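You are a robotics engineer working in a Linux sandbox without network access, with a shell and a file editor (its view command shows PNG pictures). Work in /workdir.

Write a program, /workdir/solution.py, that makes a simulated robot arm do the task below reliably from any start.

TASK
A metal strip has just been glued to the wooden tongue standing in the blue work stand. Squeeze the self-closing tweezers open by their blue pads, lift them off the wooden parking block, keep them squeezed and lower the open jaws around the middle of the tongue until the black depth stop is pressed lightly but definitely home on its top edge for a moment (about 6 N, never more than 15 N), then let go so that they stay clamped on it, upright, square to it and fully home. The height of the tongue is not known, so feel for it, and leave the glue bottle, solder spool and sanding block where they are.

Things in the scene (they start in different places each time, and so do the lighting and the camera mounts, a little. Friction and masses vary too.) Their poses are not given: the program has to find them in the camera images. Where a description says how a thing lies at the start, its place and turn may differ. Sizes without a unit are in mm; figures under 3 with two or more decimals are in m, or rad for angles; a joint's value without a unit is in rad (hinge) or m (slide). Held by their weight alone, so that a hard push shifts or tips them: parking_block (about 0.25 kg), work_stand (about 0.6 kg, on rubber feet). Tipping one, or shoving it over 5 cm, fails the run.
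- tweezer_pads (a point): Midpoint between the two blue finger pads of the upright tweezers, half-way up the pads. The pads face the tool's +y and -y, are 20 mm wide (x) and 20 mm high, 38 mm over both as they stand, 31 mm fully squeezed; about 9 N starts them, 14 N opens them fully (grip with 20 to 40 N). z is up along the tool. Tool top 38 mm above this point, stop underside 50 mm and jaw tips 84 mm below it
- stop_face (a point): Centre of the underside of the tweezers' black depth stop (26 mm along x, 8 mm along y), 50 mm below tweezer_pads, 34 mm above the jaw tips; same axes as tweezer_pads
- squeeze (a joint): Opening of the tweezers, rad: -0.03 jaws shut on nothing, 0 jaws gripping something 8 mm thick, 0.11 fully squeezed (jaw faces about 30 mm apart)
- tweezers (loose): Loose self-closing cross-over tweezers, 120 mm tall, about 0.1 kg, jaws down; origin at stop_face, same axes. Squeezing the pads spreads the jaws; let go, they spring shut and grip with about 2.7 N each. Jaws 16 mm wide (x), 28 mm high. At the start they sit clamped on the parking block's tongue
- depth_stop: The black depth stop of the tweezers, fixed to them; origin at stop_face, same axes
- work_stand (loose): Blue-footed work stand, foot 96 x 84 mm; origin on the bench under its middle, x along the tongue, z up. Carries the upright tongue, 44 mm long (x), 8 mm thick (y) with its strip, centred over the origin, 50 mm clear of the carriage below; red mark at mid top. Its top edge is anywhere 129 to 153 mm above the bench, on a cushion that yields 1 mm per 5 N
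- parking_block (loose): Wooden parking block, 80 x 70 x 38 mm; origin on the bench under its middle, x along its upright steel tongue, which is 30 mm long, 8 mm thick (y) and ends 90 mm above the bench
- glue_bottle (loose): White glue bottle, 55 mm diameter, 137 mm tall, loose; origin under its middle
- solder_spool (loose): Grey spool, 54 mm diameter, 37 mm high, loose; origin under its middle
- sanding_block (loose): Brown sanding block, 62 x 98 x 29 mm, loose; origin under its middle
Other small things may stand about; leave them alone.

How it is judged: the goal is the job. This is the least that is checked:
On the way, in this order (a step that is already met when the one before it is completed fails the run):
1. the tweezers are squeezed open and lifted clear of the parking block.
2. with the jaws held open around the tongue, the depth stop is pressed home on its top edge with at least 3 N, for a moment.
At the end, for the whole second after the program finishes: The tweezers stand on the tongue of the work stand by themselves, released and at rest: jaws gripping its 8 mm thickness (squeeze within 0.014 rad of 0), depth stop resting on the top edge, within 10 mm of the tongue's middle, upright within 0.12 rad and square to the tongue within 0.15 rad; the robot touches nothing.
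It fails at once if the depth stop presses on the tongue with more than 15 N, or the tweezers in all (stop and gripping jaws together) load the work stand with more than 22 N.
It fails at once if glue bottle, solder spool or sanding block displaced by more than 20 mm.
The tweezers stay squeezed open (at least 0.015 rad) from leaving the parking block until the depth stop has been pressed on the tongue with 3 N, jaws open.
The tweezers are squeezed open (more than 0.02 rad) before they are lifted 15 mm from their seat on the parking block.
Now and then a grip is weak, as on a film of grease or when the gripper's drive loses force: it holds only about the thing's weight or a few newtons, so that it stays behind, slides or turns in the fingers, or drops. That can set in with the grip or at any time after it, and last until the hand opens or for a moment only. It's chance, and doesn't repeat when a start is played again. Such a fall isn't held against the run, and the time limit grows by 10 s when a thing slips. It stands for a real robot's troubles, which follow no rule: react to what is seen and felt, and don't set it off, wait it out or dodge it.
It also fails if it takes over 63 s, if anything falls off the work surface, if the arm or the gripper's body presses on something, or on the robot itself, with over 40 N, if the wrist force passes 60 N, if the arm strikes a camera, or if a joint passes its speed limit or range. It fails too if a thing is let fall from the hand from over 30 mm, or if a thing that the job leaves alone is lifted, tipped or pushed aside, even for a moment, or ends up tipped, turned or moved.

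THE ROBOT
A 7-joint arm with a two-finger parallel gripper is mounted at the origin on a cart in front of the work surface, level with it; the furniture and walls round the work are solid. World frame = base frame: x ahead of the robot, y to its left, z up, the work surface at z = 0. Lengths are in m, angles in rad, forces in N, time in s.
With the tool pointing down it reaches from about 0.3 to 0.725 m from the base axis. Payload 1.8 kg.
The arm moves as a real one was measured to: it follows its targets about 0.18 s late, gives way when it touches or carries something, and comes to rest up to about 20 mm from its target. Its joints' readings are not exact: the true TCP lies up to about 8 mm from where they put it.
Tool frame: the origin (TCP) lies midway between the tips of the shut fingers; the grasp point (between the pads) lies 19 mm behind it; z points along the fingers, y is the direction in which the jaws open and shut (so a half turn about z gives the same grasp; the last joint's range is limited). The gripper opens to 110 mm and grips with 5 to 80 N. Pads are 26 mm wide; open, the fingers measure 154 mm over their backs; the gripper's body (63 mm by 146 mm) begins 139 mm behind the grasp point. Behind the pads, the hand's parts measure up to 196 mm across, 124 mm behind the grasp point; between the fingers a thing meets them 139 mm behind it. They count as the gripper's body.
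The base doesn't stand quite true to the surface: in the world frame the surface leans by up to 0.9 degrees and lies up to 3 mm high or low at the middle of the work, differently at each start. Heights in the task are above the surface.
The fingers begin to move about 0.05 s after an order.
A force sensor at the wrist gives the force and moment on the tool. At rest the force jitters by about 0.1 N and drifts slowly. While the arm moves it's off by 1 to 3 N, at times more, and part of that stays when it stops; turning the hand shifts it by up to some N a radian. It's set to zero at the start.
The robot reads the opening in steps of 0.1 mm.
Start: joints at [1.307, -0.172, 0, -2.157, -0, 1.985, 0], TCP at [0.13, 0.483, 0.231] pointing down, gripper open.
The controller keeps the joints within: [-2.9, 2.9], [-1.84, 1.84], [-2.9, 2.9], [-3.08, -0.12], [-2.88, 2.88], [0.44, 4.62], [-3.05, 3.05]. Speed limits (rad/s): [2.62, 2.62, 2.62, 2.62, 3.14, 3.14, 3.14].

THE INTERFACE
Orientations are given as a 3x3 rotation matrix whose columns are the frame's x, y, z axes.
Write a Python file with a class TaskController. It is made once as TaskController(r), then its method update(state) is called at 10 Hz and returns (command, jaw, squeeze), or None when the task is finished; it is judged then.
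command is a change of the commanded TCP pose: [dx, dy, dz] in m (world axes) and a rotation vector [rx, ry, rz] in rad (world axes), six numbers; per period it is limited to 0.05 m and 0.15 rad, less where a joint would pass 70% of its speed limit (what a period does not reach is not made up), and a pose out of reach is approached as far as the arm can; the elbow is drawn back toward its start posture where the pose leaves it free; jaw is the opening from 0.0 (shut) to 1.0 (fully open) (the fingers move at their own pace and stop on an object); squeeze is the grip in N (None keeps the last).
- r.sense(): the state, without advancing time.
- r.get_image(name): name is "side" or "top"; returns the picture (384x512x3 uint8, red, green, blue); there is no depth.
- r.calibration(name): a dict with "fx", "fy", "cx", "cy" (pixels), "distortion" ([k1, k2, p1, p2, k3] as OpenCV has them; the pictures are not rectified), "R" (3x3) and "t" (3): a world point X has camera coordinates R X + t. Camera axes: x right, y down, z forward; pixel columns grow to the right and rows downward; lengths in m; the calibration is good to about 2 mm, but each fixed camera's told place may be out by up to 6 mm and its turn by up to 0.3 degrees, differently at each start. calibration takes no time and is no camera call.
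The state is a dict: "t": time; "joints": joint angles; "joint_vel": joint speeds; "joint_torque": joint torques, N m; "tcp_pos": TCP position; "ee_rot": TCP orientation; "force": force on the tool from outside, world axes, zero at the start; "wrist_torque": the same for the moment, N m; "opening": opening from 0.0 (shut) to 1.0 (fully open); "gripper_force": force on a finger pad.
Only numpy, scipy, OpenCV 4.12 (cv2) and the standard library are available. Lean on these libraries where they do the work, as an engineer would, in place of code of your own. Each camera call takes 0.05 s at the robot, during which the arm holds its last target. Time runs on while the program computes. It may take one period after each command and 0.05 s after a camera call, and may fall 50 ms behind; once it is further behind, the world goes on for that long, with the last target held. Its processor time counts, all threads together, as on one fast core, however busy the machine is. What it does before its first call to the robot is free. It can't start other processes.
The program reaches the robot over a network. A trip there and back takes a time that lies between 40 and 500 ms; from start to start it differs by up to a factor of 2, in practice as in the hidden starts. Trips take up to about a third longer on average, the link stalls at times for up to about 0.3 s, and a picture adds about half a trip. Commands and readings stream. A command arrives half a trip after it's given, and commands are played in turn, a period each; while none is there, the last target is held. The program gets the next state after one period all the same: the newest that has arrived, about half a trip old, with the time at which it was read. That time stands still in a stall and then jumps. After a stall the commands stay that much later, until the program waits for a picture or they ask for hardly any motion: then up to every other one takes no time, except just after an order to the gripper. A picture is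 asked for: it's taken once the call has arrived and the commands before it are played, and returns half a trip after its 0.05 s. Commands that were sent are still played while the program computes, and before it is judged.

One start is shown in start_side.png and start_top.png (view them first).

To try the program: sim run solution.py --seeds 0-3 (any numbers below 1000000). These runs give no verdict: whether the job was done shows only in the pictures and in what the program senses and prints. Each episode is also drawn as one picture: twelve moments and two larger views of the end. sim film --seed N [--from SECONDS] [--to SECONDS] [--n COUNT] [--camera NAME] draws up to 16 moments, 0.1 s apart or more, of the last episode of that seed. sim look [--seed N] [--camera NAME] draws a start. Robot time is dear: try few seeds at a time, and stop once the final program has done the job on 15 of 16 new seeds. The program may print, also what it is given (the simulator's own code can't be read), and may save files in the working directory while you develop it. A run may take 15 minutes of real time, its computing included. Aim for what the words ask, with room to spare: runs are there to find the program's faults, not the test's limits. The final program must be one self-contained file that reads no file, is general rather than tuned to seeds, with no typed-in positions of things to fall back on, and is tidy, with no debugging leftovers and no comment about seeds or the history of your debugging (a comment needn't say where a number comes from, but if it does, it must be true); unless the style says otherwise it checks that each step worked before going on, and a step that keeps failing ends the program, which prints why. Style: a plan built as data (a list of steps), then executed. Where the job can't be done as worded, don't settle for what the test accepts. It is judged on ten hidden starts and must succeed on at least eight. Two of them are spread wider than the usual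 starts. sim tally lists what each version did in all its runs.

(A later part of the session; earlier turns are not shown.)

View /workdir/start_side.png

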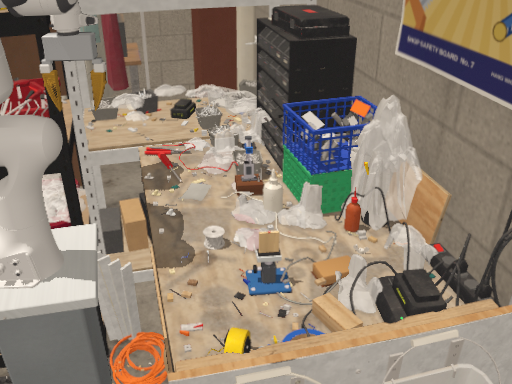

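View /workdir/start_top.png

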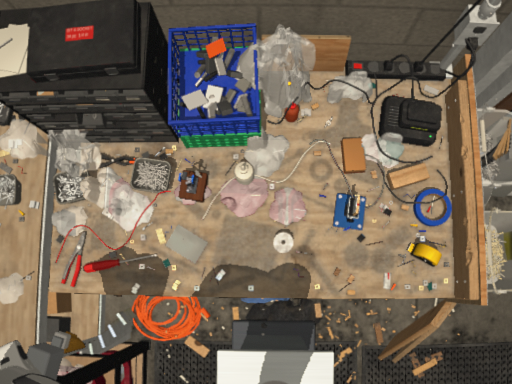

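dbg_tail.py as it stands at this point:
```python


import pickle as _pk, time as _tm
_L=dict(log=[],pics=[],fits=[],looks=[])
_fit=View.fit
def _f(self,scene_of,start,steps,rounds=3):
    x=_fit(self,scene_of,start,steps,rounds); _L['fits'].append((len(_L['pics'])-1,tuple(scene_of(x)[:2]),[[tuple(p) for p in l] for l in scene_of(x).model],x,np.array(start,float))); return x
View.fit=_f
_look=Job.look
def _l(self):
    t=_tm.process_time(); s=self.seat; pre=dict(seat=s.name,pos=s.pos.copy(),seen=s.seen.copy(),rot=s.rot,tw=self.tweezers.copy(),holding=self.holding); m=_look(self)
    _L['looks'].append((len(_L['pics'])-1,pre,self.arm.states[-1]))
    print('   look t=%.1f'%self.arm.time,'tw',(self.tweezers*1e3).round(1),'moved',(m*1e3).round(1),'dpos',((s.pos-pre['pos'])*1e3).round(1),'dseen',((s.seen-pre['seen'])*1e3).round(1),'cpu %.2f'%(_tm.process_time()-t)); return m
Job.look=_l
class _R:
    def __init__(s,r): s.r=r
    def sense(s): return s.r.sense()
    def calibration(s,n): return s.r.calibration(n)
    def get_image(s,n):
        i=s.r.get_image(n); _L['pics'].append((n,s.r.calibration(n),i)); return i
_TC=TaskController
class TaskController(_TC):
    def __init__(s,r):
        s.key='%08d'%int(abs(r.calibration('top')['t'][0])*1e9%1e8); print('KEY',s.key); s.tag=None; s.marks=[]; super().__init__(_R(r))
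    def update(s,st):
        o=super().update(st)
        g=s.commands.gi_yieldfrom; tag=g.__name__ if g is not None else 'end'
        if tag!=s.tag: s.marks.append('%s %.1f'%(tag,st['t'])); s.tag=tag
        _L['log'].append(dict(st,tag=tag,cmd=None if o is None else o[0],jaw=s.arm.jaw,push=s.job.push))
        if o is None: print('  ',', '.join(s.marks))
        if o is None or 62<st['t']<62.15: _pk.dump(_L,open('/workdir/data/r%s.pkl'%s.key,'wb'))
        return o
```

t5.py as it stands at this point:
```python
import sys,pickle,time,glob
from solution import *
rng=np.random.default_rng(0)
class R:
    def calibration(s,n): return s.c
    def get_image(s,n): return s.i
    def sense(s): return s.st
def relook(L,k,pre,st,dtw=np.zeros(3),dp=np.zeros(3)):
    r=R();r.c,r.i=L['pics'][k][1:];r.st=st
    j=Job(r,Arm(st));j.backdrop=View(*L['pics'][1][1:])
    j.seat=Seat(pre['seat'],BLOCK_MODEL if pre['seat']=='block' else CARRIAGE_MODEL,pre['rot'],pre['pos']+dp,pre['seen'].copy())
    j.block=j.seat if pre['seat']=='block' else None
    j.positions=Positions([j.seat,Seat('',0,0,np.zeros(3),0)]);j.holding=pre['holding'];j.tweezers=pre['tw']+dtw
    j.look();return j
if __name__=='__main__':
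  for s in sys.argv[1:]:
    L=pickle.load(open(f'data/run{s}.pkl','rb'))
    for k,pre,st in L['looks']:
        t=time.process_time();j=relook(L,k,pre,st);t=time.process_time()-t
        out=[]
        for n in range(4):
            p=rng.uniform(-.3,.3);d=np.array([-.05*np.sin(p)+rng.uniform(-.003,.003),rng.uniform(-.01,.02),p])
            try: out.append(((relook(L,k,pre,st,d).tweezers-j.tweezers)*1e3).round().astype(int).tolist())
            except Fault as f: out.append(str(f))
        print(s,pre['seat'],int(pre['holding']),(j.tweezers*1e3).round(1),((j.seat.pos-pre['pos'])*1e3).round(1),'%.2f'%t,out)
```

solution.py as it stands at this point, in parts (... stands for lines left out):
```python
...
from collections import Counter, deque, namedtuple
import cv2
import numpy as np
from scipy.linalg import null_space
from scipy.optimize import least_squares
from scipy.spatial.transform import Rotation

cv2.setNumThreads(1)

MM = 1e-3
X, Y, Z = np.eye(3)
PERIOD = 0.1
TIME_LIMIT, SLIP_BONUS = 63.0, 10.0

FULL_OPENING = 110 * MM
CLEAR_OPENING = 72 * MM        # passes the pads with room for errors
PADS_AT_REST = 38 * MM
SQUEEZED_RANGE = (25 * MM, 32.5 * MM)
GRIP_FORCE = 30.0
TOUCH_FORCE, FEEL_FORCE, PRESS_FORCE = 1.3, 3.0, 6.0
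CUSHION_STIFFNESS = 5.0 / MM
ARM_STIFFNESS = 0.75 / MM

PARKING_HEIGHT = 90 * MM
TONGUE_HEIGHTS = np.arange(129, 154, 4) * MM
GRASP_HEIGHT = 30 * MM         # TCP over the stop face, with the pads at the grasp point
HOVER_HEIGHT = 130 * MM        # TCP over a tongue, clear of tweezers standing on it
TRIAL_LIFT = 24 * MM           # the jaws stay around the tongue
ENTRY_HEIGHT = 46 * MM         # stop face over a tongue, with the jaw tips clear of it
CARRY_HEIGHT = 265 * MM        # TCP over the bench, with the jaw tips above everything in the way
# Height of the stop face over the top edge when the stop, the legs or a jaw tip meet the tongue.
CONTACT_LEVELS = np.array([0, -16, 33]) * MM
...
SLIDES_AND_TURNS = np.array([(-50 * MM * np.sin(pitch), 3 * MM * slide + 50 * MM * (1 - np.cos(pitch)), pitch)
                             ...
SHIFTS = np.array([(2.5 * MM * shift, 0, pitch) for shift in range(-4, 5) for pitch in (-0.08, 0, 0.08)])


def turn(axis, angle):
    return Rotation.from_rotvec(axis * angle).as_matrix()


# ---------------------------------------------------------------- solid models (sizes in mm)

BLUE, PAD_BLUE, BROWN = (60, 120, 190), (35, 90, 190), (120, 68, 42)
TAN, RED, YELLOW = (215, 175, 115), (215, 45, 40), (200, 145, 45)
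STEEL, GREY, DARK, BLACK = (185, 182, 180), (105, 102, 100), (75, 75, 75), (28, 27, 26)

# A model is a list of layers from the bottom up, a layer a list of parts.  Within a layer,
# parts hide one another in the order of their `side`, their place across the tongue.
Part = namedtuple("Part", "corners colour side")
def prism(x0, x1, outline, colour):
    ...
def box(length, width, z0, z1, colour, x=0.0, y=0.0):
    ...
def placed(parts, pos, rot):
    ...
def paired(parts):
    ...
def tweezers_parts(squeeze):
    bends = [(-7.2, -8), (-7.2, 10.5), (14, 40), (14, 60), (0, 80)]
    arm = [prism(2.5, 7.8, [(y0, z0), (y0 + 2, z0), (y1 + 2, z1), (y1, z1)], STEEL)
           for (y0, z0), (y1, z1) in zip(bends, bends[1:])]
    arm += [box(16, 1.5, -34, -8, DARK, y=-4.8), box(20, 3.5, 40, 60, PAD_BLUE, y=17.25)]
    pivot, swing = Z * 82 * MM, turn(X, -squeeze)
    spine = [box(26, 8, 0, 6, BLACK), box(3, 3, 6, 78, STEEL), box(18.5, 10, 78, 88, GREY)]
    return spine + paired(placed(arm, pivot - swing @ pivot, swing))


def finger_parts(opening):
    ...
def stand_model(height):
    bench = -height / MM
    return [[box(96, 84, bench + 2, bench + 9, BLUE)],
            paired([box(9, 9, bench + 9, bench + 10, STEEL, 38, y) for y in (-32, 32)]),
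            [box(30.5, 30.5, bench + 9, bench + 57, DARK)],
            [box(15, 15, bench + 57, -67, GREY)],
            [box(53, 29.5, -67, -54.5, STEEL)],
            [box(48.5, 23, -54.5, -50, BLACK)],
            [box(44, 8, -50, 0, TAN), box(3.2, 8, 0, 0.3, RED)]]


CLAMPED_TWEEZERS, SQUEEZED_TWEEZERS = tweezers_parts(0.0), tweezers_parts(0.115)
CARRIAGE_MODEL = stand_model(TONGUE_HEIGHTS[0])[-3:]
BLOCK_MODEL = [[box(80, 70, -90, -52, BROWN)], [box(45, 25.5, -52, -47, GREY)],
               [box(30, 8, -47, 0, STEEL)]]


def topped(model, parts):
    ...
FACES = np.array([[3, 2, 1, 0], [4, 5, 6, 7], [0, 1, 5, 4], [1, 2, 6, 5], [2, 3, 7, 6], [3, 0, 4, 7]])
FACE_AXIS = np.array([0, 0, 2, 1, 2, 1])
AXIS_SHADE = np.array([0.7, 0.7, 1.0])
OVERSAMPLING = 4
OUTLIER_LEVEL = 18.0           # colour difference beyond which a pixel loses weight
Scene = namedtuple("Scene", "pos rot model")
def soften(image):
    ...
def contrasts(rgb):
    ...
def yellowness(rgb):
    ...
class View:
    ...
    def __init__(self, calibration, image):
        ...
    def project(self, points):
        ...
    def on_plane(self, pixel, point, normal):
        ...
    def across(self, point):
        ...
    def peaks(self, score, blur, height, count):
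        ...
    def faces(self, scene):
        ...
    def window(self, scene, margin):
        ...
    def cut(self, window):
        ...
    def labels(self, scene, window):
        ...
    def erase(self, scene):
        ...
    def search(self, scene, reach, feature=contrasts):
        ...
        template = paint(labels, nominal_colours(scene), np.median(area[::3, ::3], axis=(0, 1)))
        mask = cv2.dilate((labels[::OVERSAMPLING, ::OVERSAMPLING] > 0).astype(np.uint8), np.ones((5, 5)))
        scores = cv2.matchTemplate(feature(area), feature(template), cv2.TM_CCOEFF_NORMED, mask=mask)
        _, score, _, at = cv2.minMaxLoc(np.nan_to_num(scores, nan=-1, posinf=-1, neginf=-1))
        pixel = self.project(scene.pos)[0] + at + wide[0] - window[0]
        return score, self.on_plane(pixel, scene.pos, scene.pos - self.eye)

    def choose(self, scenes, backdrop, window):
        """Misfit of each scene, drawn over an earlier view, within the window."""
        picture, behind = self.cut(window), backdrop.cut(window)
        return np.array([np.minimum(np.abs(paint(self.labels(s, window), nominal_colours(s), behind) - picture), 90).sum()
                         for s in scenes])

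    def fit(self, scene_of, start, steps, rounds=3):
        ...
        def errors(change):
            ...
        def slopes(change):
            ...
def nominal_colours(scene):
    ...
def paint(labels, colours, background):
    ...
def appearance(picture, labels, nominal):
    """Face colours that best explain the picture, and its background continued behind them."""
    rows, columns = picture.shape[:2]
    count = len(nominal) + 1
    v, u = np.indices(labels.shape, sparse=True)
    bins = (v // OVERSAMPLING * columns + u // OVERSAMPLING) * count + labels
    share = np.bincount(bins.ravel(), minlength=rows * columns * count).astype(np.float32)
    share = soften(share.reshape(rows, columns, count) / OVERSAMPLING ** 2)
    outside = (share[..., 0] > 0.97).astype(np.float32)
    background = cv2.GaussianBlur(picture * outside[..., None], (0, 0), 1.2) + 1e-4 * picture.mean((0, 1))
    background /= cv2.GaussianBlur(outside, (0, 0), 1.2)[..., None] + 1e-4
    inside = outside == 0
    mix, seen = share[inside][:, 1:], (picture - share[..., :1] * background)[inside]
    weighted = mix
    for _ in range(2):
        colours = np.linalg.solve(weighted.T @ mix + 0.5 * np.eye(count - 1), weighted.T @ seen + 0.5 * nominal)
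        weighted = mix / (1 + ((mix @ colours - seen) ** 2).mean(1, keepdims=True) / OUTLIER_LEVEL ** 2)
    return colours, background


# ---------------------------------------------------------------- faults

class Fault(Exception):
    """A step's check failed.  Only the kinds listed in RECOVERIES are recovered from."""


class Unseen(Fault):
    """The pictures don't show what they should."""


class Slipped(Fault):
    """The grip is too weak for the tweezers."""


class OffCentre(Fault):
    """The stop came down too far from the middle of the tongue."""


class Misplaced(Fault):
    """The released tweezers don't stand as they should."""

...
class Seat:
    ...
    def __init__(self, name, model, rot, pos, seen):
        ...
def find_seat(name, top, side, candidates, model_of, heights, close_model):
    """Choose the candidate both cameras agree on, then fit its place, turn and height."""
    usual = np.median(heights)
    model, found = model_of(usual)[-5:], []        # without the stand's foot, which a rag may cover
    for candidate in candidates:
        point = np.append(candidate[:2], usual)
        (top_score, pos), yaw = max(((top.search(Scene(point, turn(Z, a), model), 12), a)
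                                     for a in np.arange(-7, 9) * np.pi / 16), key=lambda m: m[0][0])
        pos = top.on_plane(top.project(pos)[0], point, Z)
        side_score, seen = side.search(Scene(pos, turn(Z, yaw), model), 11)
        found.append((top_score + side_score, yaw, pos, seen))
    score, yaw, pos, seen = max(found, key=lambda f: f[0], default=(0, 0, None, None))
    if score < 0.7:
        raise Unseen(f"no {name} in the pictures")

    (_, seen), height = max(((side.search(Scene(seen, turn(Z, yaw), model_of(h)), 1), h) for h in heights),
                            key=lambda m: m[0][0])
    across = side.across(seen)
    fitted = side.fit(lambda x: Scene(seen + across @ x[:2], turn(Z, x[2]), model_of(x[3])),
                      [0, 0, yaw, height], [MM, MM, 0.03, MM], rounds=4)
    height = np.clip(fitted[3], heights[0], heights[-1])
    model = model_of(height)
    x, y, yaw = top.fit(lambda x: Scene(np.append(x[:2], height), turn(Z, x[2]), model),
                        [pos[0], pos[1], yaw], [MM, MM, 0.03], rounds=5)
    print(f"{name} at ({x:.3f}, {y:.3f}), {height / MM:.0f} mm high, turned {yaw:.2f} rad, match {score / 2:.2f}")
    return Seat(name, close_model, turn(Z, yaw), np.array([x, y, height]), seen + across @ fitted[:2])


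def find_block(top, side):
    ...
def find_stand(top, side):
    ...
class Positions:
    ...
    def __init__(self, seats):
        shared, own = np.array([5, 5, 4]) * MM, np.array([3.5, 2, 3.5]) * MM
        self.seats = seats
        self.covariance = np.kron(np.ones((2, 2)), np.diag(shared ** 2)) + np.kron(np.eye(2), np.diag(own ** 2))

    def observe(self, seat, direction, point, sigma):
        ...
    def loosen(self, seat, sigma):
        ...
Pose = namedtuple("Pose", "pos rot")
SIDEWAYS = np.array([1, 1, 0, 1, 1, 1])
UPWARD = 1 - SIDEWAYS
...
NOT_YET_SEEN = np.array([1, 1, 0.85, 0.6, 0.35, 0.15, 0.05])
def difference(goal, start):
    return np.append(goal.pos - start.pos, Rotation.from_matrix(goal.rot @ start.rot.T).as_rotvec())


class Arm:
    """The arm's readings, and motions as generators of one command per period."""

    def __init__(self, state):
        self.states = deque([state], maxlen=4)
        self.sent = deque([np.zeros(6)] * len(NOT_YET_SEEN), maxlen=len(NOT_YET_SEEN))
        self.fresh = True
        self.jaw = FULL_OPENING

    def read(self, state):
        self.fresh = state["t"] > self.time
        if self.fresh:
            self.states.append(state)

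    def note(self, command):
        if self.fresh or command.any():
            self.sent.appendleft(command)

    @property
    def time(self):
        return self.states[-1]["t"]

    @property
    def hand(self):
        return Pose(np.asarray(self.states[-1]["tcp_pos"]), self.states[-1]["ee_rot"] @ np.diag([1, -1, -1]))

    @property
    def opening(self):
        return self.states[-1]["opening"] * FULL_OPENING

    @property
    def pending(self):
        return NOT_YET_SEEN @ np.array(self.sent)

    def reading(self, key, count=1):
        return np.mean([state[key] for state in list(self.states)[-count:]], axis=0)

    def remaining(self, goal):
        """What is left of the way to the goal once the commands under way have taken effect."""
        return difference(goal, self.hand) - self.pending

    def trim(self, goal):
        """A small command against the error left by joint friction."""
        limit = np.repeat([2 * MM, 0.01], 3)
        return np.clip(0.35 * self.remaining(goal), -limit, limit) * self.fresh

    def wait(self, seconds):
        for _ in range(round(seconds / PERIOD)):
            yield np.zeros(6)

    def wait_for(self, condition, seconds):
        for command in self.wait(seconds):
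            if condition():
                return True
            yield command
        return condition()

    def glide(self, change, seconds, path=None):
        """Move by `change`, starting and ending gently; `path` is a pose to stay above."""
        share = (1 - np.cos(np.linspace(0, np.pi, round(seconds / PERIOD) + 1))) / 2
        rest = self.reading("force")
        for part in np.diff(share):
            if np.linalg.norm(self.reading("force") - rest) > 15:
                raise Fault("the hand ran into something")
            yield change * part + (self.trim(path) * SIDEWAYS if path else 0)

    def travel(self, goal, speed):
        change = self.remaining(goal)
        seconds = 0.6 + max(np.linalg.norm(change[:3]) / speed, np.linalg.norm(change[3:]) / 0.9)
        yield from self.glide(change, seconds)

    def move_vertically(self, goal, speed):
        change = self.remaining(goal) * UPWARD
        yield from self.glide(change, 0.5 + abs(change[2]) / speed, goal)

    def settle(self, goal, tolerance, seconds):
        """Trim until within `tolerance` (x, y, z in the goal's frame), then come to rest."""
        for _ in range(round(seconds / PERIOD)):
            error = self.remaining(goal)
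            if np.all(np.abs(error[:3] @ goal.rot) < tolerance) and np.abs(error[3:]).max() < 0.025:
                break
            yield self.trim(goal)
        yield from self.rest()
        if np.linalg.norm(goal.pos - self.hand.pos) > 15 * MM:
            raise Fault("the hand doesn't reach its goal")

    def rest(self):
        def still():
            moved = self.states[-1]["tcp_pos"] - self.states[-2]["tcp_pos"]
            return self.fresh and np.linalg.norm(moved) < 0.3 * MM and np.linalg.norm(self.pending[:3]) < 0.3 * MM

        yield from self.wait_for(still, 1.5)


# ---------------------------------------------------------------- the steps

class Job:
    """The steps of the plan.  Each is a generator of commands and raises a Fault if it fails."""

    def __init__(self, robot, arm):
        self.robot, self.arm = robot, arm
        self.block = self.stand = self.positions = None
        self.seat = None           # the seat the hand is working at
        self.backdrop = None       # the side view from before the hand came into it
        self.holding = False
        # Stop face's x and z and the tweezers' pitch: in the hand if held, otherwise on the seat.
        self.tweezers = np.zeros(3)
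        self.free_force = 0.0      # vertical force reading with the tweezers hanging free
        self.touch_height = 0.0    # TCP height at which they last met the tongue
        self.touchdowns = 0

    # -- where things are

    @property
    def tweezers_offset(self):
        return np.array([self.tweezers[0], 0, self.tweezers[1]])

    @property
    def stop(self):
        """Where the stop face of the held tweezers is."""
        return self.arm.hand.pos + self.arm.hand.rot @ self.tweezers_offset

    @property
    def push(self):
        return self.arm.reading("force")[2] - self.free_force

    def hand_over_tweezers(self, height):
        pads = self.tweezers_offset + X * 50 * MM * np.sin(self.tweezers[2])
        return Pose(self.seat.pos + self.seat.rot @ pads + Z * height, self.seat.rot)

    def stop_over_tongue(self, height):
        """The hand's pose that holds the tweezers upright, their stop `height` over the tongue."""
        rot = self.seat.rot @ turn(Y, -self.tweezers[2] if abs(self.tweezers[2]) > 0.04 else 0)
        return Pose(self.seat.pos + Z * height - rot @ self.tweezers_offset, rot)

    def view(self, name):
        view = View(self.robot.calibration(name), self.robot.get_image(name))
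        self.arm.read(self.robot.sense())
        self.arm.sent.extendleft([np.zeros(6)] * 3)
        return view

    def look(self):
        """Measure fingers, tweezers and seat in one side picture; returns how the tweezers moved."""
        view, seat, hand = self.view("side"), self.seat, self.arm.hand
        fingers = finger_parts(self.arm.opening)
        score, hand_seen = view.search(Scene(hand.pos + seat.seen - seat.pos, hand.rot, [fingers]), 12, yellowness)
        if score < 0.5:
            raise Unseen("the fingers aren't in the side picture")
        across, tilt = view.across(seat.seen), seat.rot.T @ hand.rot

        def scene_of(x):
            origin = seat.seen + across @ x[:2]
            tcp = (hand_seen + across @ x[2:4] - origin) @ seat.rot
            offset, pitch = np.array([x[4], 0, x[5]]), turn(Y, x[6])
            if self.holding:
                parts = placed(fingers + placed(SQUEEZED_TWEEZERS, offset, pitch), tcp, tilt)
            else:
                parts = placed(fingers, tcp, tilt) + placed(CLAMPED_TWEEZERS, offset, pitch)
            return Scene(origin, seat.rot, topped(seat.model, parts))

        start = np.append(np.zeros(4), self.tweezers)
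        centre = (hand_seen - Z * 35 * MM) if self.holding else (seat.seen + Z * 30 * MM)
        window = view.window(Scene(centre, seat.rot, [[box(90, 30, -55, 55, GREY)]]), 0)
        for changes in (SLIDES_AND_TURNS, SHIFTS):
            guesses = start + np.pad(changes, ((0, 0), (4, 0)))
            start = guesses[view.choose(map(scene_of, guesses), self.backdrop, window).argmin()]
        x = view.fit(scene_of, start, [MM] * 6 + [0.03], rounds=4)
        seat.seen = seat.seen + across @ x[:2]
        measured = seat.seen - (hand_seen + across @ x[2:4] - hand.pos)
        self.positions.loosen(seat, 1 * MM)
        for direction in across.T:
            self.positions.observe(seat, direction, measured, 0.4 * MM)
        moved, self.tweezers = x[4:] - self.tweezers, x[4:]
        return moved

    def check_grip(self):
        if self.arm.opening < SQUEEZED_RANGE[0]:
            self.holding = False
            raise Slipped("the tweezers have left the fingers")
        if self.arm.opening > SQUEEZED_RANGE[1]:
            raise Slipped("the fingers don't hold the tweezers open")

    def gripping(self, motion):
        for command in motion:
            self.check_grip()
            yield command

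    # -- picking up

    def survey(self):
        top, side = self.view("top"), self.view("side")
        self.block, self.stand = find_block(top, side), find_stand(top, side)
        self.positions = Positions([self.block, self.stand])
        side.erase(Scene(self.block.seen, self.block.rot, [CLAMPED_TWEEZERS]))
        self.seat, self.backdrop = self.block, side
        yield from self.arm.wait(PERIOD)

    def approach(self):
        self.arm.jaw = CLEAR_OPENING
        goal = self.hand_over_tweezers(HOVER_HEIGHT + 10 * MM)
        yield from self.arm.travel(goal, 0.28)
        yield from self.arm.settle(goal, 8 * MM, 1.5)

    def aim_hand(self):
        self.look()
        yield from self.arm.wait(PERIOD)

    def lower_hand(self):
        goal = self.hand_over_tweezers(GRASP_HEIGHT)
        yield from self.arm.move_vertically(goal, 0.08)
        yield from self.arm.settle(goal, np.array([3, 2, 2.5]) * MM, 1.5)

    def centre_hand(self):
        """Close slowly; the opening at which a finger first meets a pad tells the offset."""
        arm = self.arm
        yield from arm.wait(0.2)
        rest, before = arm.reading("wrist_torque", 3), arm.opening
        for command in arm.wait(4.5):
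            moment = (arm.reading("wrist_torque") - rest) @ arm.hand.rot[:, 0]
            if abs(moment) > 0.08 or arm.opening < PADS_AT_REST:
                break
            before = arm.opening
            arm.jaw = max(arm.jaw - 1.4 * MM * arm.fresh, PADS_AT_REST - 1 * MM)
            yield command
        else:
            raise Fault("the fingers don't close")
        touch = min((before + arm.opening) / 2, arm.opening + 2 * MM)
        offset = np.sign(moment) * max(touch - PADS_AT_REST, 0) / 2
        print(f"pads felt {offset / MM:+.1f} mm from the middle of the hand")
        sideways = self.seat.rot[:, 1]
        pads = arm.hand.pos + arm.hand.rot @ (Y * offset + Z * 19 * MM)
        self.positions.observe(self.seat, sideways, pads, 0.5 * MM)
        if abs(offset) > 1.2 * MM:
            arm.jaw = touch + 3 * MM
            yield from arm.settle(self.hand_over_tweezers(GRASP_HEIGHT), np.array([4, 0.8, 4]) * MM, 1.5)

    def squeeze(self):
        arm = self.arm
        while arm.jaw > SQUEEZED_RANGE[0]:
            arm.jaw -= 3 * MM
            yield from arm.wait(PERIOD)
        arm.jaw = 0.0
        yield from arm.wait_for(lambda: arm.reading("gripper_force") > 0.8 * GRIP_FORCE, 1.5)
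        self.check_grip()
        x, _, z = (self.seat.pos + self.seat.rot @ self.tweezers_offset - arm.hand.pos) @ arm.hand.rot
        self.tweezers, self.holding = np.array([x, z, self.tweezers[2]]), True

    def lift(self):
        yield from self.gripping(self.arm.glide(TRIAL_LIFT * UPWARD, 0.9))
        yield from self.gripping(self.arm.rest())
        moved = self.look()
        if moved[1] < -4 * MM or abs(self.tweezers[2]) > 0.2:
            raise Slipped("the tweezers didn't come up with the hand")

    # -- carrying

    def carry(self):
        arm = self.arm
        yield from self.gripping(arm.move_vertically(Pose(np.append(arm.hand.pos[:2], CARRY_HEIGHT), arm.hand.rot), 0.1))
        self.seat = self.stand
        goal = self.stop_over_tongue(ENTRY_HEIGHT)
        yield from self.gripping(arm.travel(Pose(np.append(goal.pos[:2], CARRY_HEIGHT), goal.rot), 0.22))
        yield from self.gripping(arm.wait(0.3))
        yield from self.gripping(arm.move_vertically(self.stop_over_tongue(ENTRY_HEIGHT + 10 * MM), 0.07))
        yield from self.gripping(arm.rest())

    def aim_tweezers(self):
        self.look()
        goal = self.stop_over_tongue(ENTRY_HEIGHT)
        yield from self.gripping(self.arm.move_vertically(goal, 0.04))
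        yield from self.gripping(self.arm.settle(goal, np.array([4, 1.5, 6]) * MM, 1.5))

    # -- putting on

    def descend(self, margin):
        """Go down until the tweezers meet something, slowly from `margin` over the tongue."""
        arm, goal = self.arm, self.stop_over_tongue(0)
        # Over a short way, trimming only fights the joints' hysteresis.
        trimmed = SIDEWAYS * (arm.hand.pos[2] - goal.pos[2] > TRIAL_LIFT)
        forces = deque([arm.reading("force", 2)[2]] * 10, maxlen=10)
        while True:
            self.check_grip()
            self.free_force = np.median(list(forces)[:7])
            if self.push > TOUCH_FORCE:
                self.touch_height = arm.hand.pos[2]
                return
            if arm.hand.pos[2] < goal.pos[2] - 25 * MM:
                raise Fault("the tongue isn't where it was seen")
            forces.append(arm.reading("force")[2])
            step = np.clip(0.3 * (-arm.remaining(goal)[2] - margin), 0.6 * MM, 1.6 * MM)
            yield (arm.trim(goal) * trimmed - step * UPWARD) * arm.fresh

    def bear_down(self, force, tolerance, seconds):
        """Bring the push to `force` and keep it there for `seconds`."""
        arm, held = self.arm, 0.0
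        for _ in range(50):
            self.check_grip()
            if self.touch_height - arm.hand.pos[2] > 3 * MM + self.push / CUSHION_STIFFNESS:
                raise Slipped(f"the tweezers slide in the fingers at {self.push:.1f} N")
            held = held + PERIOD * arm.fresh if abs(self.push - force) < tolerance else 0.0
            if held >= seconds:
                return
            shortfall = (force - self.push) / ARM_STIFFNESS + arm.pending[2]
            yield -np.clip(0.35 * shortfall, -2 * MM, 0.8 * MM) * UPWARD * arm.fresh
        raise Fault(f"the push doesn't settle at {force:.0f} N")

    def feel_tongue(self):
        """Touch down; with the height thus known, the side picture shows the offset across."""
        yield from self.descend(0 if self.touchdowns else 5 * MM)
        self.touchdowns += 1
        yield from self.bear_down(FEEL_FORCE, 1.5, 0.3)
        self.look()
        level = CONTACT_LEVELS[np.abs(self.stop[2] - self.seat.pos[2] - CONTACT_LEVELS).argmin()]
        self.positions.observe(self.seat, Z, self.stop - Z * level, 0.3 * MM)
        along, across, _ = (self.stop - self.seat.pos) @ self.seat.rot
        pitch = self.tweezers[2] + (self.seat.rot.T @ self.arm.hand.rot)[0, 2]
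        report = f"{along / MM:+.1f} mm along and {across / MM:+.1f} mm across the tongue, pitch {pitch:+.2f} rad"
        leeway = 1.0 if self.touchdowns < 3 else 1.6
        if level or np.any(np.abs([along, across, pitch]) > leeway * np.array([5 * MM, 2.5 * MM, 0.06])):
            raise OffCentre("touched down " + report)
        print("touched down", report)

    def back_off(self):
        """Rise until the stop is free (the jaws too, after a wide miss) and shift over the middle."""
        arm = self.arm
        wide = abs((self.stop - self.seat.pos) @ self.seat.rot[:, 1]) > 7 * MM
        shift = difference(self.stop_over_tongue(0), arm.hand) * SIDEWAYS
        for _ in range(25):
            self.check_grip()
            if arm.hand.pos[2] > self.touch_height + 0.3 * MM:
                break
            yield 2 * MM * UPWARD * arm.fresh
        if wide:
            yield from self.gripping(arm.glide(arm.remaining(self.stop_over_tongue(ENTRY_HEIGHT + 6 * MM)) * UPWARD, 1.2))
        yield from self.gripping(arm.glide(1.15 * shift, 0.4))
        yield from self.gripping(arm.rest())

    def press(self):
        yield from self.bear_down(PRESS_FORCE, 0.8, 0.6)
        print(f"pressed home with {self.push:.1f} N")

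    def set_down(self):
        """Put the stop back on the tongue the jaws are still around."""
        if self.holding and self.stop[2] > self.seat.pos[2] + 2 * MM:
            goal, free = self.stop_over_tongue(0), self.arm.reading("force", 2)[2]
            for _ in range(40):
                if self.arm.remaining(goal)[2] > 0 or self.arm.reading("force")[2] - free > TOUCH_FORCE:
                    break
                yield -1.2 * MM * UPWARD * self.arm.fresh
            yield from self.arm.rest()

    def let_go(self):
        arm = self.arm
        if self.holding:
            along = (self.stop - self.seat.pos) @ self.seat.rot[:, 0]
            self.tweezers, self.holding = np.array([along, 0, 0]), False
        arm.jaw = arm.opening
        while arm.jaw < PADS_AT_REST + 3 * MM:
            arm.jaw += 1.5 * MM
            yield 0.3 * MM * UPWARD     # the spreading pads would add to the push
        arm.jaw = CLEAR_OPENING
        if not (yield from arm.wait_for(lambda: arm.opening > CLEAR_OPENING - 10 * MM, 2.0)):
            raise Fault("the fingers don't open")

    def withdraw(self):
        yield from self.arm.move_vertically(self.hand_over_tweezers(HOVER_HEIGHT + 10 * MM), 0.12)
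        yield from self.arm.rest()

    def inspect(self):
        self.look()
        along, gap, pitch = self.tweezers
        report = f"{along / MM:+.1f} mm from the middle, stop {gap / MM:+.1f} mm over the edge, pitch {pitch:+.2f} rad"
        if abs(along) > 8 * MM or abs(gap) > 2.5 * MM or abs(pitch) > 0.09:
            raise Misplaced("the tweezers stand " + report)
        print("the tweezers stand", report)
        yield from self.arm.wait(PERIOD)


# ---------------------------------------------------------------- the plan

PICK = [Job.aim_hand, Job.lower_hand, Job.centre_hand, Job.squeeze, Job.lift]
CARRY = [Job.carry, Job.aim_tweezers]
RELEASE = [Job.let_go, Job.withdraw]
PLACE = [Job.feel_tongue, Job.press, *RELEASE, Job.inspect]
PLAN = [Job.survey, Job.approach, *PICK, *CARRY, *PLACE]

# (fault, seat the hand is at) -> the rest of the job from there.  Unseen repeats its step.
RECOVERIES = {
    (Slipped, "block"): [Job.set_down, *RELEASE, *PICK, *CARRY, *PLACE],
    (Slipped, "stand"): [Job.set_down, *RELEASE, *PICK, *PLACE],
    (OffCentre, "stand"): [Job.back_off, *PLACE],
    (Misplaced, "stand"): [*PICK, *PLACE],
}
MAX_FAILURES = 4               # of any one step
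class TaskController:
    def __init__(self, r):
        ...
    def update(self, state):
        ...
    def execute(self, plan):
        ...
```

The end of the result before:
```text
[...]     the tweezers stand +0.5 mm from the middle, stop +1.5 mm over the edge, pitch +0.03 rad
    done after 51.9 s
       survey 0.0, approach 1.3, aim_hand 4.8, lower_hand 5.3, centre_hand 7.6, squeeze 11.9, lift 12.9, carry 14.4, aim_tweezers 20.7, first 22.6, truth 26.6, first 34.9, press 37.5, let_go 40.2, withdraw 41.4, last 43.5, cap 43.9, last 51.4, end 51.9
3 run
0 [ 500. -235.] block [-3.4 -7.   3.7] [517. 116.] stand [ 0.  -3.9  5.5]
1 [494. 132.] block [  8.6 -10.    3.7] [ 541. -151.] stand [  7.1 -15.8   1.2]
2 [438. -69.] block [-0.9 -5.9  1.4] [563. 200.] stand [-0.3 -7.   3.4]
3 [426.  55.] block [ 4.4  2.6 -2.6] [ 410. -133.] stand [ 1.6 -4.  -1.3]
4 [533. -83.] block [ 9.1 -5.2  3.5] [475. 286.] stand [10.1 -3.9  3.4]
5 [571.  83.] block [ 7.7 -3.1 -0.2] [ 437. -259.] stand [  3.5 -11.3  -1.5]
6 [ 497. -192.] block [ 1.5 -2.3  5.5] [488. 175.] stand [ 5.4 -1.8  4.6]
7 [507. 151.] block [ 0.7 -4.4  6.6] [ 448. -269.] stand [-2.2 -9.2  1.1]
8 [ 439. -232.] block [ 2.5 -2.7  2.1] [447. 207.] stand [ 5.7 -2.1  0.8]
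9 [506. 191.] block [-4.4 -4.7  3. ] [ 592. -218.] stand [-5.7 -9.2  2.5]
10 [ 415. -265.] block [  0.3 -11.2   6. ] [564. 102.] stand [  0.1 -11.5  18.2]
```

```bash
cd /workdir; cp data/run1[123].pkl keep/; cat > t6.py <<'E'
import pickle
from solution import *
import t5
g=dict(top=0,cush=-50,tray1=-54.5,tray0=-67,trayw=29.5,cushw=23,jaw0=-34,jaw1=-8,stop1=6,pad0=40,pad1=60,cap0=78,cap1=88,jawy=4.8,h0=117,hy=27,hx=30)
def tw(sq,g):
    bends = [(-7.2, g['jaw1']), (-7.2, 10.5), (14, 40), (14, 60), (0, 80)]
    arm = [prism(2.5, 7.8, [(y0, z0), (y0 + 2, z0), (y1 + 2, z1), (y1, z1)], STEEL) for (y0, z0), (y1, z1) in zip(bends, bends[1:])]
    arm += [box(16, 1.5, g['jaw0'], g['jaw1'], DARK, y=-4.8), box(20, 3.5, g['pad0'], g['pad1'], PAD_BLUE, y=17.25)]
    return [box(26, 8, 0, g['stop1'], BLACK), box(3, 3, g['stop1'], g['cap0'], STEEL), box(18.5, 10, g['cap0'], g['cap1'], GREY)] + paired(arm)
def car(g): return [[box(53,g['trayw'],g['tray0'],g['tray1'],STEEL)],[box(48.5,g['cushw'],g['tray1'],g['cush'],BLACK)],[box(44,8,g['cush'],g['top'],TAN),box(3.2,8,g['top'],g['top']+.3,RED)]]
items=[]
for s in range(14):
    L=pickle.load(open(f'keep/run{s}.pkl','rb'));k,pre,st=L['looks'][-1];v=View(*L['pics'][k][1:]);ac=v.across(pre['seen'])
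    f=lambda x,g,pre=pre,ac=ac:Scene(pre['seen']+ac@x[:2],pre['rot'],topped(car(g),placed(tw(0,g),X*x[2],turn(Y,x[3]))))
    items.append([v,f,np.zeros(4),np.array([MM,MM,MM,.03])])
    v=View(*L['pics'][1][1:]);f=lambda x,g,pre=pre,ac=ac:Scene(pre['seen']+ac@x[:2],pre['rot'],car(g));items.append([v,f,np.zeros(2),np.array([MM,MM])])
ks='top cush tray1 tray0 trayw cushw jaw0 jaw1 stop1 cap0 cap1'.split()
for it in range(8):
    Hs=np.zeros((len(ks),)*2);gs=np.zeros(len(ks))
    for I in items:
        v,f,x,stp=I;I[2]=x=v.fit(lambda p:f(p,g),x,stp,2);n=len(x)
        sc=f(x,g);w=v.window(sc,5);pic=v.cut(w);col,bg=appearance(pic,v.labels(sc,w),nominal_colours(sc))
        dr=lambda d:paint(v.labels(f(x+d[:n]*stp,{**g,**{k:g[k]+e for k,e in zip(ks,d[n:])}}),w),col,bg).ravel()
        e=pic.ravel()-dr(np.zeros(n+len(ks)));J=np.column_stack([(dr(d)-dr(-d))/2 for d in np.eye(n+len(ks))]);W=1/np.sqrt(1+(e/18)**2)
        H=J.T@(W[:,None]*J);gr=J.T@(W*e);K=H[n:,:n]@np.linalg.inv(H[:n,:n]); Hs+=H[n:,n:]-K@H[:n,n:]; gs+=gr[n:]-K@gr[:n]
    dl=np.linalg.solve(Hs+np.eye(len(ks))*np.median(np.diag(Hs))*.05,gs)
    for k,e in zip(ks,dl): g[k]+=float(np.clip(e*1.3,-1,1))
    print({k:round(g[k],1) for k in ks})
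E
OMP_NUM_THREADS=1 python3 t6.py
```

```text
{'top': -0.3, 'cush': -50.5, 'tray1': -55.2, 'tray0': -67.4, 'trayw': 30.4, 'cushw': 22.4, 'jaw0': -33.8, 'jaw1': -7.0, 'stop1': 5.9, 'cap0': 78.3, 'cap1': 87.3}
{'top': -0.5, 'cush': -50.9, 'tray1': -55.8, 'tray0': -67.6, 'trayw': 31.0, 'cushw': 21.9, 'jaw0': -33.8, 'jaw1': -6.7, 'stop1': 5.8, 'cap0': 78.4, 'cap1': 86.5}
{'top': -0.7, 'cush': -51.1, 'tray1': -56.2, 'tray0': -67.7, 'trayw': 31.6, 'cushw': 21.5, 'jaw0': -33.9, 'jaw1': -6.7, 'stop1': 5.8, 'cap0': 78.2, 'cap1': 85.6}
{'top': -0.9, 'cush': -51.3, 'tray1': -56.5, 'tray0': -67.7, 'trayw': 32.0, 'cushw': 21.3, 'jaw0': -34.0, 'jaw1': -6.7, 'stop1': 5.7, 'cap0': 78.2, 'cap1': 85.2}
{'top': -1.0, 'cush': -51.4, 'tray1': -56.7, 'tray0': -67.8, 'trayw': 32.4, 'cushw': 21.1, 'jaw0': -34.1, 'jaw1': -6.8, 'stop1': 5.7, 'cap0': 78.1, 'cap1': 85.0}
{'top': -1.1, 'cush': -51.5, 'tray1': -56.8, 'tray0': -67.8, 'trayw': 32.7, 'cushw': 21.0, 'jaw0': -34.2, 'jaw1': -6.9, 'stop1': 5.6, 'cap0': 78.1, 'cap1': 84.9}
{'top': -1.2, 'cush': -51.6, 'tray1': -56.9, 'tray0': -67.8, 'trayw': 33.0, 'cushw': 21.0, 'jaw0': -34.3, 'jaw1': -7.0, 'stop1': 5.6, 'cap0': 78.0, 'cap1': 84.8}
{'top': -1.3, 'cush': -51.6, 'tray1': -56.9, 'tray0': -67.7, 'trayw': 33.2, 'cushw': 20.9, 'jaw0': -34.4, 'jaw1': -7.0, 'stop1': 5.6, 'cap0': 78.0, 'cap1': 84.7}
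```

```bash
cd /workdir; python3 - <<'E'
s=open('solution.py').read()
def rep(a,b):
    global s
    assert s.count(a)==1,(a,s.count(a)); s=s.replace(a,b)
# models
rep("bends = [(-7.2, -8),","bends = [(-7.2, -7),")
rep("box(16, 1.5, -34, -8, DARK","box(16, 1.5, -34, -7, DARK")
rep("[box(26, 8, 0, 6, BLACK), box(3, 3, 6, 78, STEEL), box(18.5, 10, 78, 88, GREY)]","[box(26, 8, 0, 5.7, BLACK), box(3, 3, 5.7, 78, STEEL), box(18.5, 10, 78, 86, GREY)]")
rep('''            [box(15, 15, bench + 57, -67, GREY)],
            [box(53, 29.5, -67, -54.5, STEEL)],
            [box(48.5, 23, -54.5, -50, BLACK)],
            [box(44, 8, -50, 0, TAN), box(3.2, 8, 0, 0.3, RED)]]''','''            [box(15, 15, bench + 57, -67.8, GREY)],
            [box(53, 32, -67.8, -56.6, STEEL)],
            [box(48.5, 21.3, -56.6, -51.4, BLACK)],
            [box(44, 8, -51.4, -1, TAN), box(3.2, 8, -1, -0.7, RED)]]''')
rep("CLAMPED_TWEEZERS, SQUEEZED_TWEEZERS = tweezers_parts(0.0), tweezers_parts(0.115)","CLAMPED_TWEEZERS = tweezers_parts(0.0)")
rep("# ---------------------------------------------------------------- solid models (sizes in mm)\n","# ---------------------------------------------------------------- solid models\n# Sizes are in mm, adjusted to how the things appear in the pictures.\n")
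rep("SQUEEZED_RANGE = (25 * MM, 32.5 * MM)","PADS_SQUEEZED = 31 * MM\nSQUEEZED_RANGE = (25 * MM, 33.5 * MM)")
rep("TOUCH_FORCE, FEEL_FORCE, PRESS_FORCE = 1.3, 3.0, 6.0","TOUCH_FORCE, FEEL_FORCE, PRESS_FORCE = 1.3, 4.2, 6.0")
rep("TIME_LIMIT, SLIP_BONUS = 63.0, 10.0","LATEST_RESEATING = 43.0        # s; any later there is no time to pick the tweezers up again")
rep("ARM_STIFFNESS = 0.75 / MM\n","ARM_STIFFNESS = 0.75 / MM\nREACH_SCALE = 1.009            # the arm's readings of distance from its base over the top camera's\n")
rep("GRASP_HEIGHT = 30 * MM ","JAW_LENGTH = 34 * MM           # jaw tips below the stop face\nMAX_SLIDE = 27 * MM            # by then the fingertips have met the spread legs\nGRASP_HEIGHT = 30 * MM ")
rep("np.array([x, y, height]), seen + across","np.array([x * REACH_SCALE, y * REACH_SCALE, height]), seen + across")
rep("np.array([3.5, 2, 3.5]) * MM","np.array([3.5, 2, 5]) * MM")
rep('''class OffCentre(Fault)''','''class Shut(Fault):
    """The fingers have given way and the jaws have shut in the air."""


class OffCentre(Fault)''')
rep('''    """The grip is too weak for the tweezers."""''','''    """The grip is too weak, with the tweezers at a tongue that can take them."""''')
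a=s.index("    def look(self)");b=s.index("    # -- picking up")
s=s[:a]+'''    def look(self):
        """Measure fingers, tweezers and seat in one side picture."""
        view, seat, hand = self.view("side"), self.seat, self.arm.hand
        fingers = finger_parts(self.arm.opening)
        score, hand_seen = view.search(Scene(hand.pos + seat.seen - seat.pos, hand.rot, [fingers]), 12, yellowness)
        if score < 0.5:
            raise Unseen("the fingers aren't in the side picture")
        across, tilt = view.across(seat.seen), seat.rot.T @ hand.rot
        squeeze = np.clip(0.11 * (PADS_AT_REST - self.arm.opening) / (PADS_AT_REST - PADS_SQUEEZED), -0.03, 0.115)
        shape = tweezers_parts(squeeze) if self.holding else CLAMPED_TWEEZERS

        def scene_of(x, shape=shape):
            """x: the tweezers' pose, the hand's shift and, if it is fitted, the seat's shift."""
            origin = seat.seen + (across @ x[5:] if len(x) > 5 else 0)
            tcp = (hand_seen + across @ x[3:5] - origin) @ seat.rot
            tweezers = placed(shape, np.array([x[0], 0, x[1]]), turn(Y, x[2]))
            parts = placed(fingers + tweezers, tcp, tilt) if self.holding else placed(fingers, tcp, tilt) + tweezers
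            return Scene(origin, seat.rot, topped(seat.model, parts))

        # In the arm's shadow the block is too dim to fit, so it stays where it was first seen.
        x = np.append(self.tweezers, np.zeros(4 if seat is self.stand else 2))
        centre = hand_seen - Z * 35 * MM if self.holding else seat.seen + Z * 30 * MM
        window = view.window(Scene(centre, seat.rot, [[box(90, 30, -55, 55, GREY)]]), 0)
        for changes in (SLIDES_AND_TURNS, SHIFTS):
            guesses = x + np.pad(changes, ((0, 0), (0, len(x) - 3)))
            x = guesses[view.misfits(map(scene_of, guesses), self.backdrop, window).argmin()]
        x = view.fit(scene_of, x, [MM, MM, 0.03] + [MM] * (len(x) - 3), rounds=4)
        present, absent = view.misfits([scene_of(x), scene_of(x, [])], self.backdrop, window)
        if not self.holding and present > absent:
            raise Unseen(f"the tweezers aren't on the {seat.name}")

        self.tweezers, seat.seen = x[:3], scene_of(x).pos
        measured = seat.seen - (hand_seen + across @ x[3:5] - hand.pos)
        self.positions.loosen(seat, 1 * MM)
        for direction in across.T:
            self.positions.observe(seat, direction, measured, 0.4 * MM)

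    def check_grip(self, may_shut=False):
        """The opening tells whether the tweezers are still there and still squeezed."""
        offset = self.stop - self.seat.pos
        over_seat = np.linalg.norm(offset[:2]) < 20 * MM
        if self.arm.opening < SQUEEZED_RANGE[0]:
            self.holding, self.tweezers = False, np.zeros(3)
            raise Slipped("the tweezers have left the fingers") if over_seat else Fault("the tweezers have fallen")
        if self.arm.opening > SQUEEZED_RANGE[1] and over_seat and offset[2] < JAW_LENGTH - 8 * MM:
            raise Slipped("the fingers have given way and the jaws have shut on the tongue")
        if self.arm.opening > SQUEEZED_RANGE[1] and not may_shut:
            raise Shut("the fingers have given way and the jaws have shut")

    def gripping(self, motion, may_shut=False):
        for command in motion:
            self.check_grip(may_shut)
            yield command

'''+s[b:]
rep("def choose(self","def misfits(self")
a=s.index("    def squeeze(self)");b=s.index("    def back_off(self)")
s=s[:a]+'''    def close_fingers(self):
        arm = self.arm
        while arm.jaw > SQUEEZED_RANGE[0]:
            arm.jaw -= 3 * MM
            yield from arm.wait(PERIOD)
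        arm.jaw = 0.0
        yield from arm.wait_for(lambda: arm.reading("gripper_force") > 0.8 * GRIP_FORCE, 1.2)

    def squeeze(self):
        yield from self.close_fingers()
        hand = self.arm.hand
        x, _, z = (self.seat.pos + self.seat.rot @ self.tweezers_offset - hand.pos) @ hand.rot
        self.tweezers, self.holding, self.slid = np.array([x, z, self.tweezers[2]]), True, False
        self.check_grip()

    def lift(self):
        """Lift a little and see that the tweezers came along."""
        grasped = self.tweezers[1]
        height = np.clip(TRIAL_LIFT - (self.stop - self.seat.pos)[2], 0, TRIAL_LIFT)
        yield from self.gripping(self.arm.glide(height * UPWARD, 0.9))
        yield from self.gripping(self.arm.rest())
        self.look()
        if self.tweezers[1] < grasped - 5 * MM:
            raise Slipped("the tweezers didn't come up with the hand")

    # -- carrying

    def carry(self):
        arm = self.arm

        def at_carry_height(pose):
            return Pose(np.append(pose.pos[:2], CARRY_HEIGHT), pose.rot)

        yield from self.gripping(arm.move_vertically(at_carry_height(arm.hand), 0.1), may_shut=True)
        self.seat = self.stand
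        yield from self.gripping(arm.travel(at_carry_height(self.stop_over_tongue(0)), 0.22), may_shut=True)
        yield from self.gripping(arm.wait(0.3), may_shut=True)

    def hover(self):
        goal = self.stop_over_tongue(ENTRY_HEIGHT + 10 * MM)
        yield from self.gripping(self.arm.move_vertically(goal, 0.07), may_shut=True)
        yield from self.gripping(self.arm.rest(), may_shut=True)

    def aim_tweezers(self):
        self.look()
        goal = self.stop_over_tongue(ENTRY_HEIGHT)
        yield from self.gripping(self.arm.move_vertically(goal, 0.04), may_shut=True)
        yield from self.gripping(self.arm.settle(goal, np.array([4, 1.5, 6]) * MM, 1.5), may_shut=True)

    def regrip_on_edge(self):
        """Stand the shut jaws on the tongue's edge, caged by the fingers, and grip afresh."""
        arm = self.arm
        for command in self.gripping(self.descend(JAW_LENGTH, 3 * MM), may_shut=True):
            if arm.opening < SQUEEZED_RANGE[1]:
                return
            yield command
        arm.jaw = PADS_AT_REST + 9 * MM
        yield from arm.wait_for(lambda: arm.opening > arm.jaw - 2 * MM, 1.0)
        yield from self.close_fingers()
        self.check_grip()

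    # -- putting on

    def descend(self, height, margin):
        """Go down until the tweezers meet something, slowly from `margin` over the expected height."""
        arm, goal = self.arm, self.stop_over_tongue(height)
        # Over a short way, trimming only fights the joints' hysteresis.
        trimmed = SIDEWAYS * (arm.hand.pos[2] - goal.pos[2] > TRIAL_LIFT)
        forces = deque([arm.reading("force", 2)[2]] * 10, maxlen=10)
        for _ in range(120):
            self.free_force = np.median(list(forces)[:7])
            if self.push > TOUCH_FORCE:
                self.touch_height = arm.hand.pos[2]
                return
            if arm.hand.pos[2] < goal.pos[2] - 25 * MM:
                break
            forces.append(arm.reading("force")[2])
            step = np.clip(0.3 * (-arm.remaining(goal)[2] - margin), 0.6 * MM, 1.6 * MM)
            yield (arm.trim(goal) * trimmed - step * UPWARD) * arm.fresh
        raise Fault("the tongue isn't where it was seen")

    def bear_down(self, force, tolerance, seconds):
        """Bring the push to `force` and keep it there for `seconds`.

        If the fingers slide down the pads, they stay shut and go on until they catch hold.
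        """
        arm, held = self.arm, 0.0
        for _ in range(80):
            slide = self.touch_height - arm.hand.pos[2] - self.push / CUSHION_STIFFNESS
            if slide > 2 * MM:
                self.tweezers, self.touch_height = self.tweezers + [0, slide, 0], self.touch_height - slide
                self.slid = True
            if self.tweezers[1] > MAX_SLIDE - GRASP_HEIGHT:
                raise Slipped(f"the tweezers slide through the fingers at {self.push:.1f} N")
            held = held + PERIOD * arm.fresh if abs(self.push - force) < tolerance else 0.0
            if held >= seconds:
                return
            shortfall = (force - self.push) / ARM_STIFFNESS + arm.pending[2]
            yield -np.clip(0.35 * shortfall, -2 * MM, 0.8 * MM) * UPWARD * arm.fresh
        raise Slipped(f"the push doesn't settle at {force:.0f} N")

    def feel_tongue(self):
        """Touch down; with the height thus known, the side picture shows the offset across."""
        yield from self.gripping(self.descend(0, 1 * MM if self.touchdowns else 5 * MM))
        self.touchdowns += 1
        yield from self.gripping(self.bear_down(FEEL_FORCE, 1.0, 0.2))
        self.look()
        level = CONTACT_LEVELS[np.abs(self.stop[2] - self.seat.pos[2] - CONTACT_LEVELS).argmin()]
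        self.positions.observe(self.seat, Z, self.stop - Z * level, 0.3 * MM)
        along, across, _ = (self.stop - self.seat.pos) @ self.seat.rot
        pitch = self.tweezers[2] + (self.seat.rot.T @ self.arm.hand.rot)[0, 2]
        report = f"{along / MM:+.1f} mm along and {across / MM:+.1f} mm across the tongue, pitch {pitch:+.2f} rad"
        leeway = 1.6 if self.slid or self.touchdowns > 2 else 1.0
        if level or np.any(np.abs([along, across, pitch]) > leeway * np.array([5 * MM, 2.5 * MM, 0.07])):
            raise OffCentre("touched down " + report)
        print("touched down", report)

'''+s[b:]
rep("        self.touchdowns = 0\n","        self.touchdowns = 0\n        self.slid = False          # the fingers have slid down the pads\n")
rep("abs(self.tweezers[2]) > 0.04","abs(self.tweezers[2]) > 0.06")
rep("        yield from self.bear_down(PRESS_FORCE, 0.8, 0.6)\n        print(f\"pressed home with {self.push:.1f} N\")","        yield from self.gripping(self.bear_down(PRESS_FORCE + 0.3, 0.9, 0.6))\n        print(f\"pressed home with {self.push:.1f} N\" + (\", the fingers having slid\" if self.slid else \"\"))")
rep("        if self.holding and self.stop[2] > self.seat.pos[2] + 2 * MM:","        if self.holding and self.arm.opening < SQUEEZED_RANGE[1] and self.stop[2] > self.seat.pos[2] + 2 * MM:")
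rep('''            along = (self.stop - self.seat.pos) @ self.seat.rot[:, 0]
            self.tweezers, self.holding = np.array([along, 0, 0]), False''','''            along, _, gap = (self.stop - self.seat.pos) @ self.seat.rot
            self.tweezers, self.holding = np.array([along, max(gap, 0), 0]), False''')
rep('''            raise Misplaced("the tweezers stand " + report)''','''            raise (Misplaced if self.arm.time < LATEST_RESEATING else Fault)("the tweezers stand " + report)''')
rep("CARRY = [Job.carry, Job.aim_tweezers]","AIM = [Job.hover, Job.aim_tweezers]\nCARRY = [Job.carry, *AIM]")
rep('''    (OffCentre, "stand")''','''    (Shut, "block"): [*CARRY, *PLACE],
    (Shut, "stand"): [*AIM, Job.regrip_on_edge, *AIM, *PLACE],
    (OffCentre, "stand")''')
open('solution.py','w').write(s)
t=open('dbg_tail.py').read()
t=t.replace("m=_look(self)","_look(self); m=self.tweezers-pre['tw']")
open('dbg_tail.py','w').write(t)
t=open('t5.py').read()
t=t.replace("    j.block=j.seat if pre['seat']=='block' else None\n","    j.stand=j.seat if pre['seat']=='stand' else None\n    b=L['looks'][0][1];j.backdrop.erase(Scene(b['seen'],b['rot'],[CLAMPED_TWEEZERS]))\n")
open('t5.py','w').write(t)
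E
cat > t7.py <<'E'
import pickle
from solution import *
import solution,t5
M=[]
_m=View.misfits
def m(s,sc,b,w):
    r=_m(s,sc,b,w)
    if len(r)==2: M.append(r[0]-r[1])
    return r
View.misfits=m
for s in range(14):
    L=pickle.load(open(f'keep/run{s}.pkl','rb'));o=[]
    for i,(k,pre,st) in enumerate(L['looks']):
        j=t5.relook(L,k,pre,st)
        if not pre['holding']: o.append('stand%s(%d)'%((j.tweezers*1e3).round(1),M[-1]/100))
        elif i==3:
            j.positions.observe(j.seat,Z,j.stop,.3*MM);o.append('ACROSS %.1f z%.1f'%((j.stop-j.seat.pos)@j.seat.rot[:,1]*1e3,j.tweezers[1]*1e3))
        else: o.append('z%.1f p%d'%(j.tweezers[1]*1e3,j.tweezers[2]*1e3))
    print(s,*o)
E
OMP_NUM_THREADS=1 python3 t7.py
```

```text
0 stand[2.4 0.8 1.1](-688) z-28.3 p11 z-28.4 p13 ACROSS -1.7 z-28.5 stand[ 0.7 -0.1 36.3](-408)
1 stand[-0.9 -0.6 12. ](-191) z-27.6 p20 z-26.4 p9 ACROSS 4.2 z-26.4 z-26.9 p9 stand[-2.8  1.6  6.4](-488)
2 stand[ 0.5  0.3 -2.6](-327) z-29.5 p-5 z-29.7 p9 ACROSS 2.9 z-30.3 z-30.6 p7 z-30.9 p-3 stand[-0.6  0.2  8.3](-147)
3 stand[ -1.7   0.2 -14. ](-468) z-32.3 p-6 z-30.8 p-3 ACROSS 3.5 z-31.0 z-31.0 p-4 stand[  0.7  -0.3 -21.5](-452)
4 stand[ 0.2  0.8 10.1](-465) z-28.3 p26 z-26.7 p6 ACROSS -0.8 z-28.1 stand[ 1.2  1.9 24.8](-193)
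5 stand[0.9 0.2 0.6](-318) z-29.6 p9 z-27.6 p-15 ACROSS 6.1 z-27.7 z-28.7 p-15 stand[  2.   -0.4 -16.6](-764)
6 stand[-0.9  0.1  4. ](-431) z-28.5 p9 z-28.4 p-16 ACROSS -0.8 z-29.6 stand[ 0.1 -0.  20.7](-248)
7 stand[-0.1 -0.2 -8.9](-434) z-28.5 p7 z-26.8 p15 ACROSS 3.2 z-27.2 z-27.6 p-8 stand[ 2.  -0.5 -9.9](-831)
8 stand[0.1 0.7 6. ](-367) z-29.1 p5 z-27.1 p16 ACROSS -1.7 z-29.4 stand[-0.7  1.3  5.5](-221)
9 stand[ 0.5  0.1 -7. ](-153) z-30.5 p20 z-28.4 p7 ACROSS 4.1 z-29.2 z-29.4 p16 stand[ 0.8  0.3 13. ](-142)
10 stand[ 3.4 -0.3 -6.8](-265) z-27.8 p24 z-28.0 p33 ACROSS 2.3 z-28.5 z-29.3 p23 stand[ 2.3  0.2 15.7](-38)
Traceback (most recent call last):
  File "/workdir/t7.py", line 14, in <module>
    j=t5.relook(L,k,pre,st)
  File "/workdir/t5.py", line 15, in relook
    j.look();return j
    ~~~~~~^^
  File "/workdir/solution.py", line 587, in look
    raise Unseen(f"the tweezers aren't on the {seat.name}")
solution.Unseen: the tweezers aren't on the block
```

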